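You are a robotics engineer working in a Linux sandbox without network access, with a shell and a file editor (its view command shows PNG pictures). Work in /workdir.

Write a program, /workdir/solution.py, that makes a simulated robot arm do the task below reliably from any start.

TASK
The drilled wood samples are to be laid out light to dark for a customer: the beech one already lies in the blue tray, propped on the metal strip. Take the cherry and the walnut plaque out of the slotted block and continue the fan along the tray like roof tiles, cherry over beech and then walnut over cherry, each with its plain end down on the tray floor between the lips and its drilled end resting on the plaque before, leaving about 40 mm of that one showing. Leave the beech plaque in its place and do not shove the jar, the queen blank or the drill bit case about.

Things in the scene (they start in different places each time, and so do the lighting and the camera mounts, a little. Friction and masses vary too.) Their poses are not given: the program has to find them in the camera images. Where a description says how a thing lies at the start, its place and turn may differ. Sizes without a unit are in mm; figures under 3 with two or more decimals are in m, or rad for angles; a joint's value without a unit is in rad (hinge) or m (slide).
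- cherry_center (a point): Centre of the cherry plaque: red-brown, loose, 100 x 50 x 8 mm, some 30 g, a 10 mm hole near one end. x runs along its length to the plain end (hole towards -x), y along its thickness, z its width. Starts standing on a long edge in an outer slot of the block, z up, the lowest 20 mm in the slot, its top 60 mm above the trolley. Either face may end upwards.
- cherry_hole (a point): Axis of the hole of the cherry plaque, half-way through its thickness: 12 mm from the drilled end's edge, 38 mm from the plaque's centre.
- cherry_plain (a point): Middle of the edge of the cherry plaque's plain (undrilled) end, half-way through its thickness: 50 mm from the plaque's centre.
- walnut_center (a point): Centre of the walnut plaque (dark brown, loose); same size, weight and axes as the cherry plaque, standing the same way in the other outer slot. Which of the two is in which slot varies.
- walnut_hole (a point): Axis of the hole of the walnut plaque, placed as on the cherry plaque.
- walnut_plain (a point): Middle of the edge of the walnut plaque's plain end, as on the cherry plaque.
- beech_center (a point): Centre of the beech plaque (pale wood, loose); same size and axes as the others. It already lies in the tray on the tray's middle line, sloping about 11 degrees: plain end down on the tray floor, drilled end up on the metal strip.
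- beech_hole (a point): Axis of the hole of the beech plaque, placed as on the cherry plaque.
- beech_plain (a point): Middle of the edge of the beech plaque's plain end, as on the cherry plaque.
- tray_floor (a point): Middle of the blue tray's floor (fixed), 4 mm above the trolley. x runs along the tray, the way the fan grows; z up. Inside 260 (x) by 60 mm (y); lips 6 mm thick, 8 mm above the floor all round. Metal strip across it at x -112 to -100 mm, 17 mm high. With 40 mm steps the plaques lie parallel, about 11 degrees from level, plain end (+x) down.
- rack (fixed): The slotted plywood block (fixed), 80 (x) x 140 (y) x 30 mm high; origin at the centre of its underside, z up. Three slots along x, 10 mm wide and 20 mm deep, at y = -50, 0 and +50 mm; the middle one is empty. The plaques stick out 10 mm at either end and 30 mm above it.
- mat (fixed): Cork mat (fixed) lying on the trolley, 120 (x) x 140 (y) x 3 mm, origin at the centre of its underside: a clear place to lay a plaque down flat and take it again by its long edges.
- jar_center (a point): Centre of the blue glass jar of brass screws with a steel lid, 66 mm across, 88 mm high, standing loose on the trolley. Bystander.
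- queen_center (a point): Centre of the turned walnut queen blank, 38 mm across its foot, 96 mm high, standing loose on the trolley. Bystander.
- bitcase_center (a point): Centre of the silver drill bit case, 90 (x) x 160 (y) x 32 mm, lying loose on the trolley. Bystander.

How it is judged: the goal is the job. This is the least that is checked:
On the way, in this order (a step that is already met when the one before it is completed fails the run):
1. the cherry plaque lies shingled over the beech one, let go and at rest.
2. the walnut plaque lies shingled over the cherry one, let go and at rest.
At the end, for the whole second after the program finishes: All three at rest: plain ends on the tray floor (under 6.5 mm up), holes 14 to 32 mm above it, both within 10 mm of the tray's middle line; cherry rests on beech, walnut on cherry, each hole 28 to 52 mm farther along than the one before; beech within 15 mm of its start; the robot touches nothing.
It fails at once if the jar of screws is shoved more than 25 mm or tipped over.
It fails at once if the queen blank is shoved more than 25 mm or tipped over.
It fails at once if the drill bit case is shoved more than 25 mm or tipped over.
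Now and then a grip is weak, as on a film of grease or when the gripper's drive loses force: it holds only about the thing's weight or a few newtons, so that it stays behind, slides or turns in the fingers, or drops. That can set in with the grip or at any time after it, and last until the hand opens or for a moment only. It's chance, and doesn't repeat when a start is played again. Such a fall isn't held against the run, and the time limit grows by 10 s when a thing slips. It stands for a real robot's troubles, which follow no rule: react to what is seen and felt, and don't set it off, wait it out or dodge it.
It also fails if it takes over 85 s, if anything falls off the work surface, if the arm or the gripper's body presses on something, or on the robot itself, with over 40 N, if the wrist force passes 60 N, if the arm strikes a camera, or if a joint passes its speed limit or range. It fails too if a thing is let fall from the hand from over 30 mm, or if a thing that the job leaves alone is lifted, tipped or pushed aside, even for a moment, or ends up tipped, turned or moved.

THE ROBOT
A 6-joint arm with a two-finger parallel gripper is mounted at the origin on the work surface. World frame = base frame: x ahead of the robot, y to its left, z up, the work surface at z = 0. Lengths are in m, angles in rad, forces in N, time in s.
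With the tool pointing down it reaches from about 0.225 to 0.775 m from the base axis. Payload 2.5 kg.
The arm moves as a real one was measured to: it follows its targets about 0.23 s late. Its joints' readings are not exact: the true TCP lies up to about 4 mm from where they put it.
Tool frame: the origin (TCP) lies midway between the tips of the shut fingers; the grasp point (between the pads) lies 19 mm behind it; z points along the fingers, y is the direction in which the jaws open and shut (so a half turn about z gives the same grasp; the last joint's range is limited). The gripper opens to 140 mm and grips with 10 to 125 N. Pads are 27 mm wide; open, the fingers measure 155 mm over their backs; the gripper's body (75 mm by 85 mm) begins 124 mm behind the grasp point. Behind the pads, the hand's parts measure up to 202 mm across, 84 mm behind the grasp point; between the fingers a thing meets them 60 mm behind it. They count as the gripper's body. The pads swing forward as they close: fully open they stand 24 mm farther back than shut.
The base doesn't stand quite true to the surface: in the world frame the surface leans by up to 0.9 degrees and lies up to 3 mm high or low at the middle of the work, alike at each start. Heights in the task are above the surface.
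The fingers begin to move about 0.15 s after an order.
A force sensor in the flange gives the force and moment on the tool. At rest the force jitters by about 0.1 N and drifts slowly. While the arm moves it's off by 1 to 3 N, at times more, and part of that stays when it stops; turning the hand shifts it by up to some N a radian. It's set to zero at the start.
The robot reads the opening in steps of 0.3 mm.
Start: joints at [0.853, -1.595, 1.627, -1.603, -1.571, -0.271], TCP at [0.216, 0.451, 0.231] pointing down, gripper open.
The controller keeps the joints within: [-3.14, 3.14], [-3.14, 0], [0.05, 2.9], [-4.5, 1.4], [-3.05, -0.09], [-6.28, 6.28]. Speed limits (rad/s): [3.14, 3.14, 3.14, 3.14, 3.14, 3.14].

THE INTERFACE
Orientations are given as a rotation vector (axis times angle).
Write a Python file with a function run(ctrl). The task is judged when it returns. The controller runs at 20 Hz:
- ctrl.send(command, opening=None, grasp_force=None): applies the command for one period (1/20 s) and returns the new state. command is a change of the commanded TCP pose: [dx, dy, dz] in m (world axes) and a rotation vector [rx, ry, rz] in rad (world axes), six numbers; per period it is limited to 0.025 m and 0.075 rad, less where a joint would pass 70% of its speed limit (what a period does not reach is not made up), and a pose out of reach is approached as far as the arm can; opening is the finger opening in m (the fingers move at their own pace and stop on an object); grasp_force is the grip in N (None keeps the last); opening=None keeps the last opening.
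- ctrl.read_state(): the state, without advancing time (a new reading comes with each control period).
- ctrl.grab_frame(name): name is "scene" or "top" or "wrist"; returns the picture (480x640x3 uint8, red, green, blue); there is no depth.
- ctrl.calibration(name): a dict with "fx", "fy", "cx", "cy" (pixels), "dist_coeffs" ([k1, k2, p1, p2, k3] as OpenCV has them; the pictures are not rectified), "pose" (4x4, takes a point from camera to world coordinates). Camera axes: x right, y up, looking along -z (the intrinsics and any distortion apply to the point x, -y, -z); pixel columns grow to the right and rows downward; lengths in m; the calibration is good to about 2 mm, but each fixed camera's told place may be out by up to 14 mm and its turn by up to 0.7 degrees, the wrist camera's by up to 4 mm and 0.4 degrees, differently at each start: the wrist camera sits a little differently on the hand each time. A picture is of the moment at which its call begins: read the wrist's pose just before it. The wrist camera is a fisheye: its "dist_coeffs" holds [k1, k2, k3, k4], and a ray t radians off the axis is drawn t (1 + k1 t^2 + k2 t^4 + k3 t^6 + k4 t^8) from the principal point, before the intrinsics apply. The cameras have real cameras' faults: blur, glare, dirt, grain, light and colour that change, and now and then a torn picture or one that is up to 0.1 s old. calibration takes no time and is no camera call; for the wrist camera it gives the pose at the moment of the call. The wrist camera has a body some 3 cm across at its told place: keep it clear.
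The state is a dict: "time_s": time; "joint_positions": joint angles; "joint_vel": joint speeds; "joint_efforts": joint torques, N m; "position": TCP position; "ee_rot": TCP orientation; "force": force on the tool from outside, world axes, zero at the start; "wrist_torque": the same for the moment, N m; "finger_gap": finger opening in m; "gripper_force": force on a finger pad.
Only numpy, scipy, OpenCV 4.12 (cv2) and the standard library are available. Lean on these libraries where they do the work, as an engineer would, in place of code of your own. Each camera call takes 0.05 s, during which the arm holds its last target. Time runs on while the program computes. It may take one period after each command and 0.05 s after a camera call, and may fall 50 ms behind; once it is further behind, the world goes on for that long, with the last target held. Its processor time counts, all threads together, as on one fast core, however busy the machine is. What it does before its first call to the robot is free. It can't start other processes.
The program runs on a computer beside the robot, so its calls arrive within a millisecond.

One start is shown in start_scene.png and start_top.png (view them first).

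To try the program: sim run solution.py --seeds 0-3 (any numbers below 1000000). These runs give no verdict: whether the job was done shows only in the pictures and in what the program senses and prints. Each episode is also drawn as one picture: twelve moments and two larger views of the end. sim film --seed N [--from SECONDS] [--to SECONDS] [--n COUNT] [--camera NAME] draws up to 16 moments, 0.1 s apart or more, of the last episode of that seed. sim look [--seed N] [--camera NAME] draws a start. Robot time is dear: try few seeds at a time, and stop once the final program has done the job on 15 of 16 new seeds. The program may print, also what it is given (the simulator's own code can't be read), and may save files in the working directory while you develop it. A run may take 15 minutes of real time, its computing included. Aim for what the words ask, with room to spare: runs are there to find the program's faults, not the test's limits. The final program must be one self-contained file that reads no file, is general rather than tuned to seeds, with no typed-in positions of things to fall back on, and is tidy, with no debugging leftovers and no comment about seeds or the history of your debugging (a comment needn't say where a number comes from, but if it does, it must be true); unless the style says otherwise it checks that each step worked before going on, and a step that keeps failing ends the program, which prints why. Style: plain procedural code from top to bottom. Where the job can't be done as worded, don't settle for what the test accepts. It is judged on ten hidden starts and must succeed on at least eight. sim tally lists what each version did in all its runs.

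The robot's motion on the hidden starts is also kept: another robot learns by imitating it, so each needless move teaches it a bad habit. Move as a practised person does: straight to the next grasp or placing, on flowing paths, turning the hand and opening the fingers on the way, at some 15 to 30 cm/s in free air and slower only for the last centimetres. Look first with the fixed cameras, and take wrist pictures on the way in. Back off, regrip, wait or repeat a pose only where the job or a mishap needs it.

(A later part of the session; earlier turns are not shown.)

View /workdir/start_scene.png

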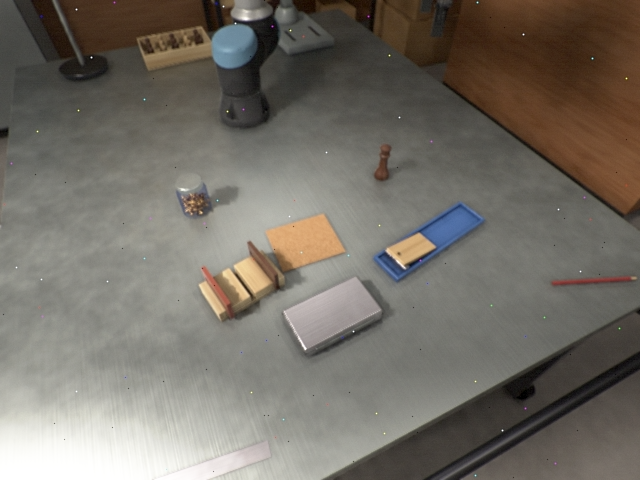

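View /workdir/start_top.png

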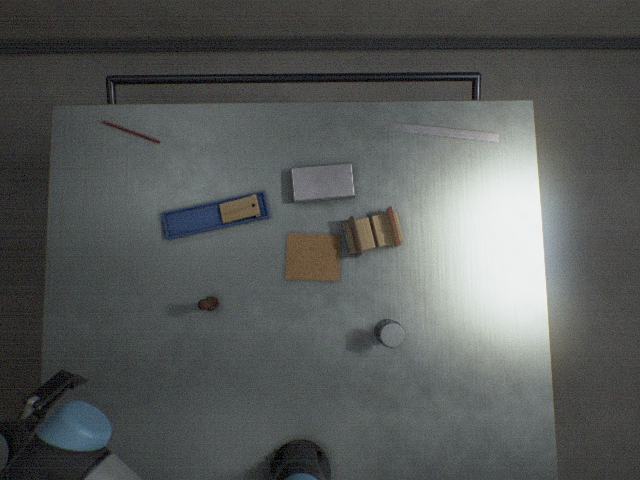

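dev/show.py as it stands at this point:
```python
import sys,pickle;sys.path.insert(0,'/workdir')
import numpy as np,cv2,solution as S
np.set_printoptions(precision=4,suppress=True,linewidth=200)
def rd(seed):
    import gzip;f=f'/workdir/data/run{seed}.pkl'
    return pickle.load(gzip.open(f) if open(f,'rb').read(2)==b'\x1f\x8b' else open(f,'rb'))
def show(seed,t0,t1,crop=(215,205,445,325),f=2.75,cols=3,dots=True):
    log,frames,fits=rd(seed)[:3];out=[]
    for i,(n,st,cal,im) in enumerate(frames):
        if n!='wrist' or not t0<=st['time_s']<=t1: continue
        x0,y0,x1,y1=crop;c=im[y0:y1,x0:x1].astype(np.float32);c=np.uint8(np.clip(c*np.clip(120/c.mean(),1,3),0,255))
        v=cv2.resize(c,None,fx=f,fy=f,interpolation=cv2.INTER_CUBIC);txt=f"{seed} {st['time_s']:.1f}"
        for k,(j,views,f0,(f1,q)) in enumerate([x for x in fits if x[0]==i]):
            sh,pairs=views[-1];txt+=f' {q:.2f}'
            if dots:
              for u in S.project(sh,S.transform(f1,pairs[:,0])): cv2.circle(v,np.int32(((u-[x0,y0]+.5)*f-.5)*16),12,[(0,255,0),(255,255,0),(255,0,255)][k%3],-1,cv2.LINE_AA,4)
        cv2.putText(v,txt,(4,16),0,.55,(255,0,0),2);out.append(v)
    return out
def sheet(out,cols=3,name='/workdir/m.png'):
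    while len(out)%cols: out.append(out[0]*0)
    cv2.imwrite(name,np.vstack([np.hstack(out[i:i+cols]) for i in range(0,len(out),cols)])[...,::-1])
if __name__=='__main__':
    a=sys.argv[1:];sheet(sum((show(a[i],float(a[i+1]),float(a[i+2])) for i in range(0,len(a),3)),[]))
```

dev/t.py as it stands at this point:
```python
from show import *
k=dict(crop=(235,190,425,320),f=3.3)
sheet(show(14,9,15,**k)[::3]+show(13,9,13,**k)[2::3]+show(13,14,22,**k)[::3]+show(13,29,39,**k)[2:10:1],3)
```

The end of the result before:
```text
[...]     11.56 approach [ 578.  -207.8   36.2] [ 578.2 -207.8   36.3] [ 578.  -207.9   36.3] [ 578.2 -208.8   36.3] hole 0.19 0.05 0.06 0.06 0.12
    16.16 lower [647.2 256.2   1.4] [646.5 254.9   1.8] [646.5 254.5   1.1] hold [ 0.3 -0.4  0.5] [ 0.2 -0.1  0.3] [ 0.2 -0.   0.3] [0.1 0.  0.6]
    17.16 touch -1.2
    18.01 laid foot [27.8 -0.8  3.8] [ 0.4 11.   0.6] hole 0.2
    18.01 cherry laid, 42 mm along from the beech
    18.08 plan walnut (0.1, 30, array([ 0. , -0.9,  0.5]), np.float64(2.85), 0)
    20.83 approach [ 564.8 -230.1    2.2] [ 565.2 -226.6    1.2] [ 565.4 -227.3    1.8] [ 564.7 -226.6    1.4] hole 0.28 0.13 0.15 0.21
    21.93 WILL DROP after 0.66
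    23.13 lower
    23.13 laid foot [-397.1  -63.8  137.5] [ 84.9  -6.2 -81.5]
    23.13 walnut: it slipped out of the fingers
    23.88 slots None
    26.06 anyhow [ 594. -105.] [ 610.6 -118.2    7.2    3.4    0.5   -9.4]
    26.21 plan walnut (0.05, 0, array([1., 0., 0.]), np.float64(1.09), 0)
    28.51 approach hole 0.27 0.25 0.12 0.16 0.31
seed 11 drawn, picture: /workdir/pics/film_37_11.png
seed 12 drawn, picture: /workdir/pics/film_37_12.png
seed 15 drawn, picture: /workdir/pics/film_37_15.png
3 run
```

```bash
cd /workdir; cat > dev/t.py <<'E'
from show import *
k=dict(crop=(235,190,425,320),f=3.3)
sheet(show(12,7,9,**k)+show(11,31,35,**k)[-2:]+show(11,15,19,**k)[-3:],3)
for c,o,s in rd(11)[0]:
    if 16.2<s['time_s']<17.4 or 33<s['time_s']<33.9: print(round(s['time_s'],2),o,s['position'],round(s['finger_gap'],4),s['force'].round(1),round(s['gripper_force'],1))
E
python3 dev/t.py; ls data; sim film --seed 15 --from 26 --to 28.8 --n 6 --camera wrist;  sim film --seed 15 --from 3.8 --to 5.0 --n 4 --camera wrist
```

View /workdir/m.png

View /workdir/pics/film_37_15.png

```text
16.24 0.084 [0.5949 0.1674 0.0177] 0.0981 [-1.5  2.1 -0.1] 32.6
16.29 0.084 [0.595  0.1675 0.0166] 0.0981 [-1.1  2.9  0.2] 32.6
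16.34 0.084 [0.595  0.1675 0.0157] 0.0981 [-0.9  2.4 -0.1] 32.6
16.39 0.084 [0.595  0.1675 0.0149] 0.0981 [-1.1  3.   0. ] 32.6
16.44 0.084 [0.595  0.1675 0.0142] 0.0981 [-2.1  2.7 -0.2] 32.6
16.49 0.084 [0.5951 0.1675 0.0134] 0.0981 [-1.9  2.  -0.4] 32.6
16.54 0.084 [0.5951 0.1675 0.0127] 0.0981 [-2.3  1.9 -0.2] 32.6
16.59 0.084 [0.5951 0.1676 0.0121] 0.0981 [-1.9  2.5 -0.4] 32.6
16.64 0.084 [0.5951 0.1676 0.0114] 0.0981 [-1.9  2.8  0.1] 32.6
16.69 0.084 [0.5951 0.1676 0.0107] 0.0981 [-2.3  2.3  0.5] 32.6
16.74 0.084 [0.5951 0.1676 0.0101] 0.0981 [-2.3  2.5 -0.1] 32.6
16.79 0.084 [0.5951 0.1676 0.0095] 0.0981 [-2.4  2.2 -0.4] 32.6
16.84 0.084 [0.5951 0.1676 0.009 ] 0.0981 [-2.3  3.2  0. ] 32.6
16.89 0.084 [0.5951 0.1676 0.0086] 0.0981 [-2.   3.3  0. ] 32.6
16.94 0.084 [0.5951 0.1676 0.0083] 0.0981 [-1.6  2.7 -0.2] 32.6
16.99 0.084 [0.5951 0.1676 0.008 ] 0.0981 [-1.7  2.9 -0.3] 32.6
17.04 0.114 [0.5951 0.1676 0.0078] 0.0981 [-1.9  2.6 -0.1] 32.6
17.09 0.114 [0.5952 0.1676 0.0077] 0.0981 [-2.1  2.8  1.5] 32.7
17.14 0.114 [0.5952 0.1676 0.0077] 0.0981 [-2.6  2.2  1.9] 32.7
17.19 0.114 [0.5952 0.1676 0.0076] 0.108 [-1.9  2.   0.4] 0.0
17.24 0.114 [0.5952 0.1676 0.0076] 0.1138 [-1.8  2.4  0.6] 0.0
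17.29 0.114 [0.5952 0.1676 0.0076] 0.1141 [-2.1  2.1  0.2] 0.0
17.34 0.114 [0.5952 0.1676 0.0076] 0.1141 [-2.1  2.3 -0.1] 0.0
17.39 0.114 [0.5951 0.1676 0.0078] 0.1141 [-1.9  1.9 -0.2] 0.0
33.02 0.084 [0.6033 0.2086 0.0125] 0.0992 [-1.4  2.4  0.5] 12.5
33.08 0.084 [0.6033 0.2086 0.0117] 0.0992 [-1.8  2.4  0.4] 12.5
33.12 0.084 [0.6033 0.2086 0.0109] 0.0992 [-1.7  2.5  0.3] 12.5
33.17 0.084 [0.6033 0.2086 0.0102] 0.0992 [-1.9  2.8  0.5] 12.5
33.23 0.084 [0.6033 0.2086 0.0095] 0.0992 [-1.9  2.7  0.2] 12.5
33.27 0.084 [0.6033 0.2086 0.0088] 0.0992 [-1.4  2.3 -0.3] 12.5
33.33 0.084 [0.6033 0.2086 0.0082] 0.0992 [-1.6  2.1 -0.1] 12.5
33.38 0.084 [0.6033 0.2087 0.0075] 0.0992 [-1.5  2.1  0.1] 12.5
33.42 0.084 [0.6033 0.2087 0.0069] 0.0992 [-1.1  2.1  0.5] 12.5
33.48 0.084 [0.6033 0.2087 0.0063] 0.0992 [-0.7  2.7 -0.1] 12.5
33.52 0.084 [0.6033 0.2087 0.0058] 0.0992 [-0.9  2.6  0.1] 12.8
33.58 0.084 [0.6034 0.2087 0.0055] 0.0994 [-1.3  2.3  4.7] 12.9
33.62 0.114 [0.6036 0.2087 0.0055] 0.0994 [-1.2  2.5  6.3] 12.9
33.67 0.114 [0.6037 0.2088 0.0055] 0.0994 [-1.2  2.1  5.9] 12.3
33.73 0.114 [0.6037 0.2087 0.0056] 0.0994 [-1.3  2.5  3.3] 10.6
33.77 0.114 [0.6035 0.2087 0.0055] 0.1094 [-1.8  2.5  0.2] 0.0
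33.83 0.114 [0.6033 0.2087 0.0057] 0.1138 [-1.4  2.2  0.4] 0.0
33.88 0.114 [0.6033 0.2088 0.0062] 0.1141 [-1.   2.2  0.5] 0.0
c0.pkl
c1.pkl
c2.pkl
c3.pkl
last.txt
run0.pkl
run1.pkl
run10.pkl
run11.pkl
run12.pkl
run13.pkl
run14.pkl
run2.pkl
run3.pkl
run4.pkl
run5.pkl
run6.pkl
run7.pkl
run8.pkl
run9.pkl
s0.pkl
s1.pkl
s10.pkl
s11.pkl
s2.pkl
s3.pkl
s4.pkl
s5.pkl
s6.pkl
s7.pkl
s8.pkl
s9.pkl
picture: /workdir/pics/part_1_15.png
picture: /workdir/pics/part_2_15.png
```

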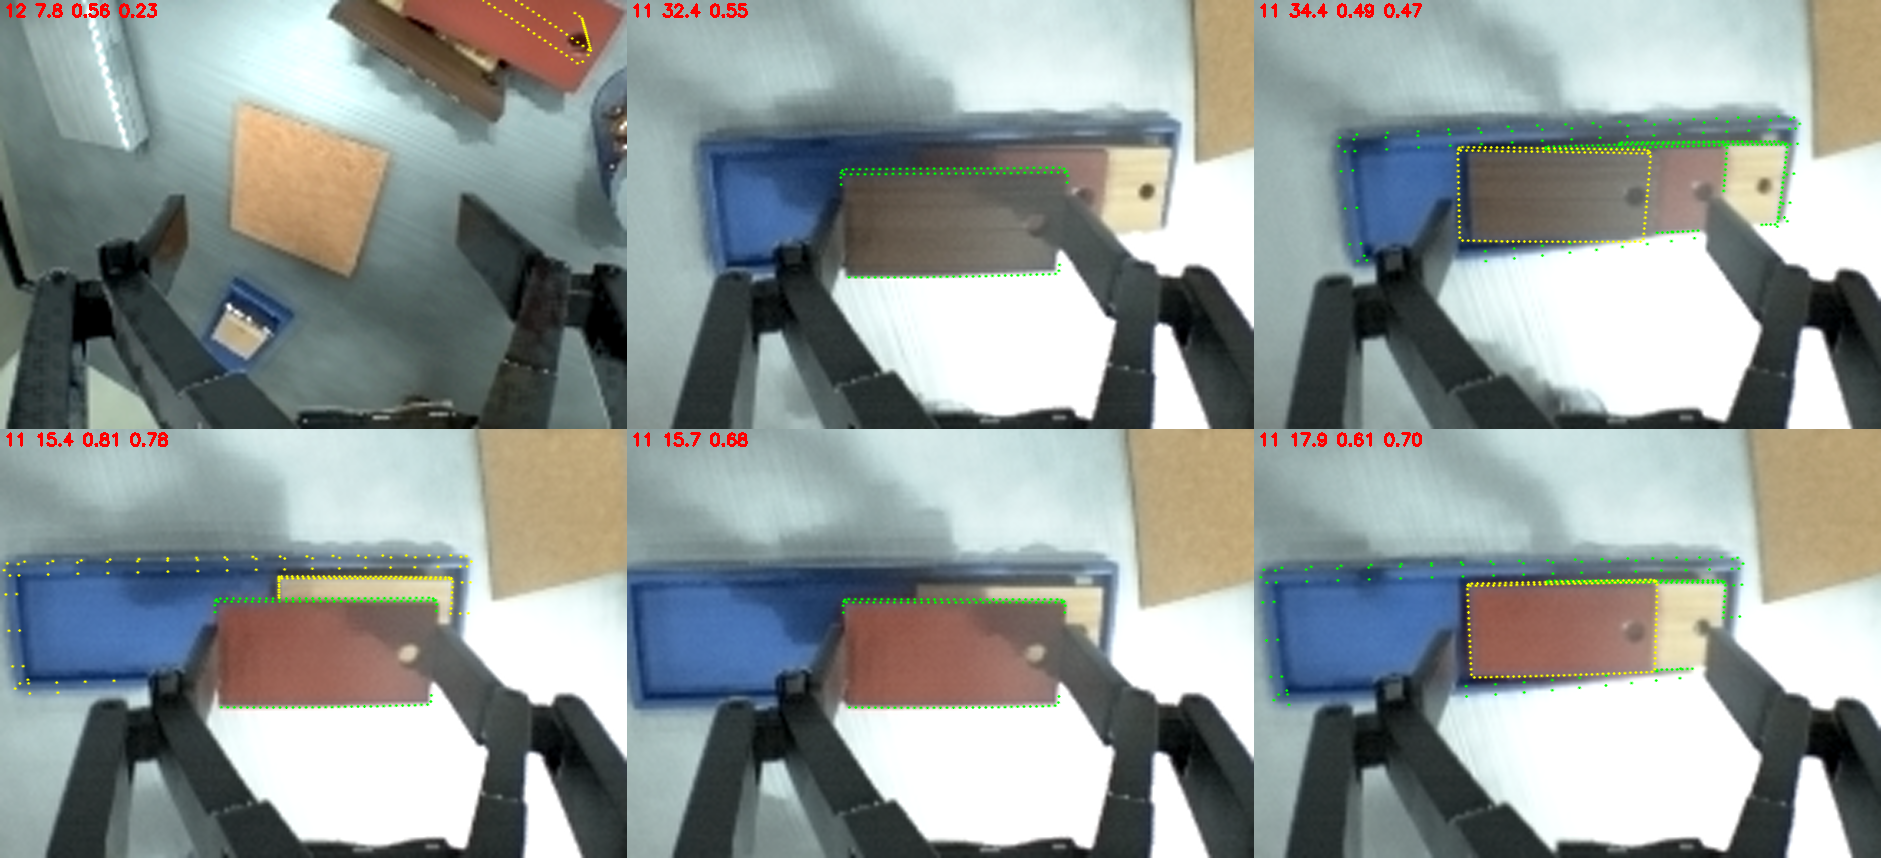

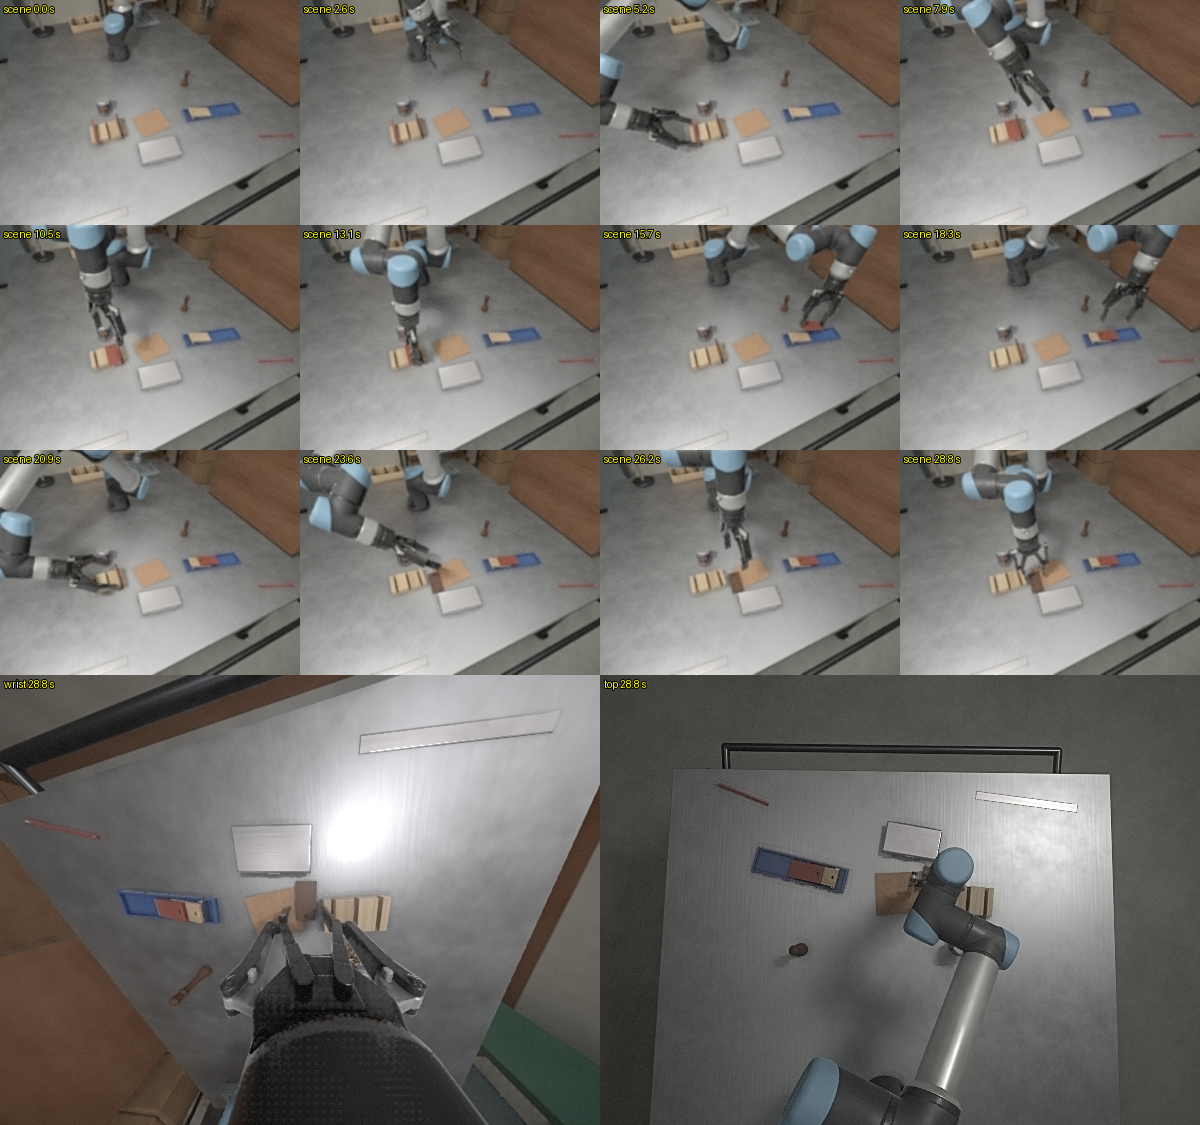

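View /workdir/pics/part_2_15.png

```bash
cd /workdir; cat > dev/t.py <<'E'
from show import *
k=dict(crop=(255,190,405,300),f=3.2,dots=False)
sheet(show(14,3,5,**k)+show(11,3,5,**k)+show(11,19,21,**k),4)
E
python3 dev/t.py
```

View /workdir/m.png

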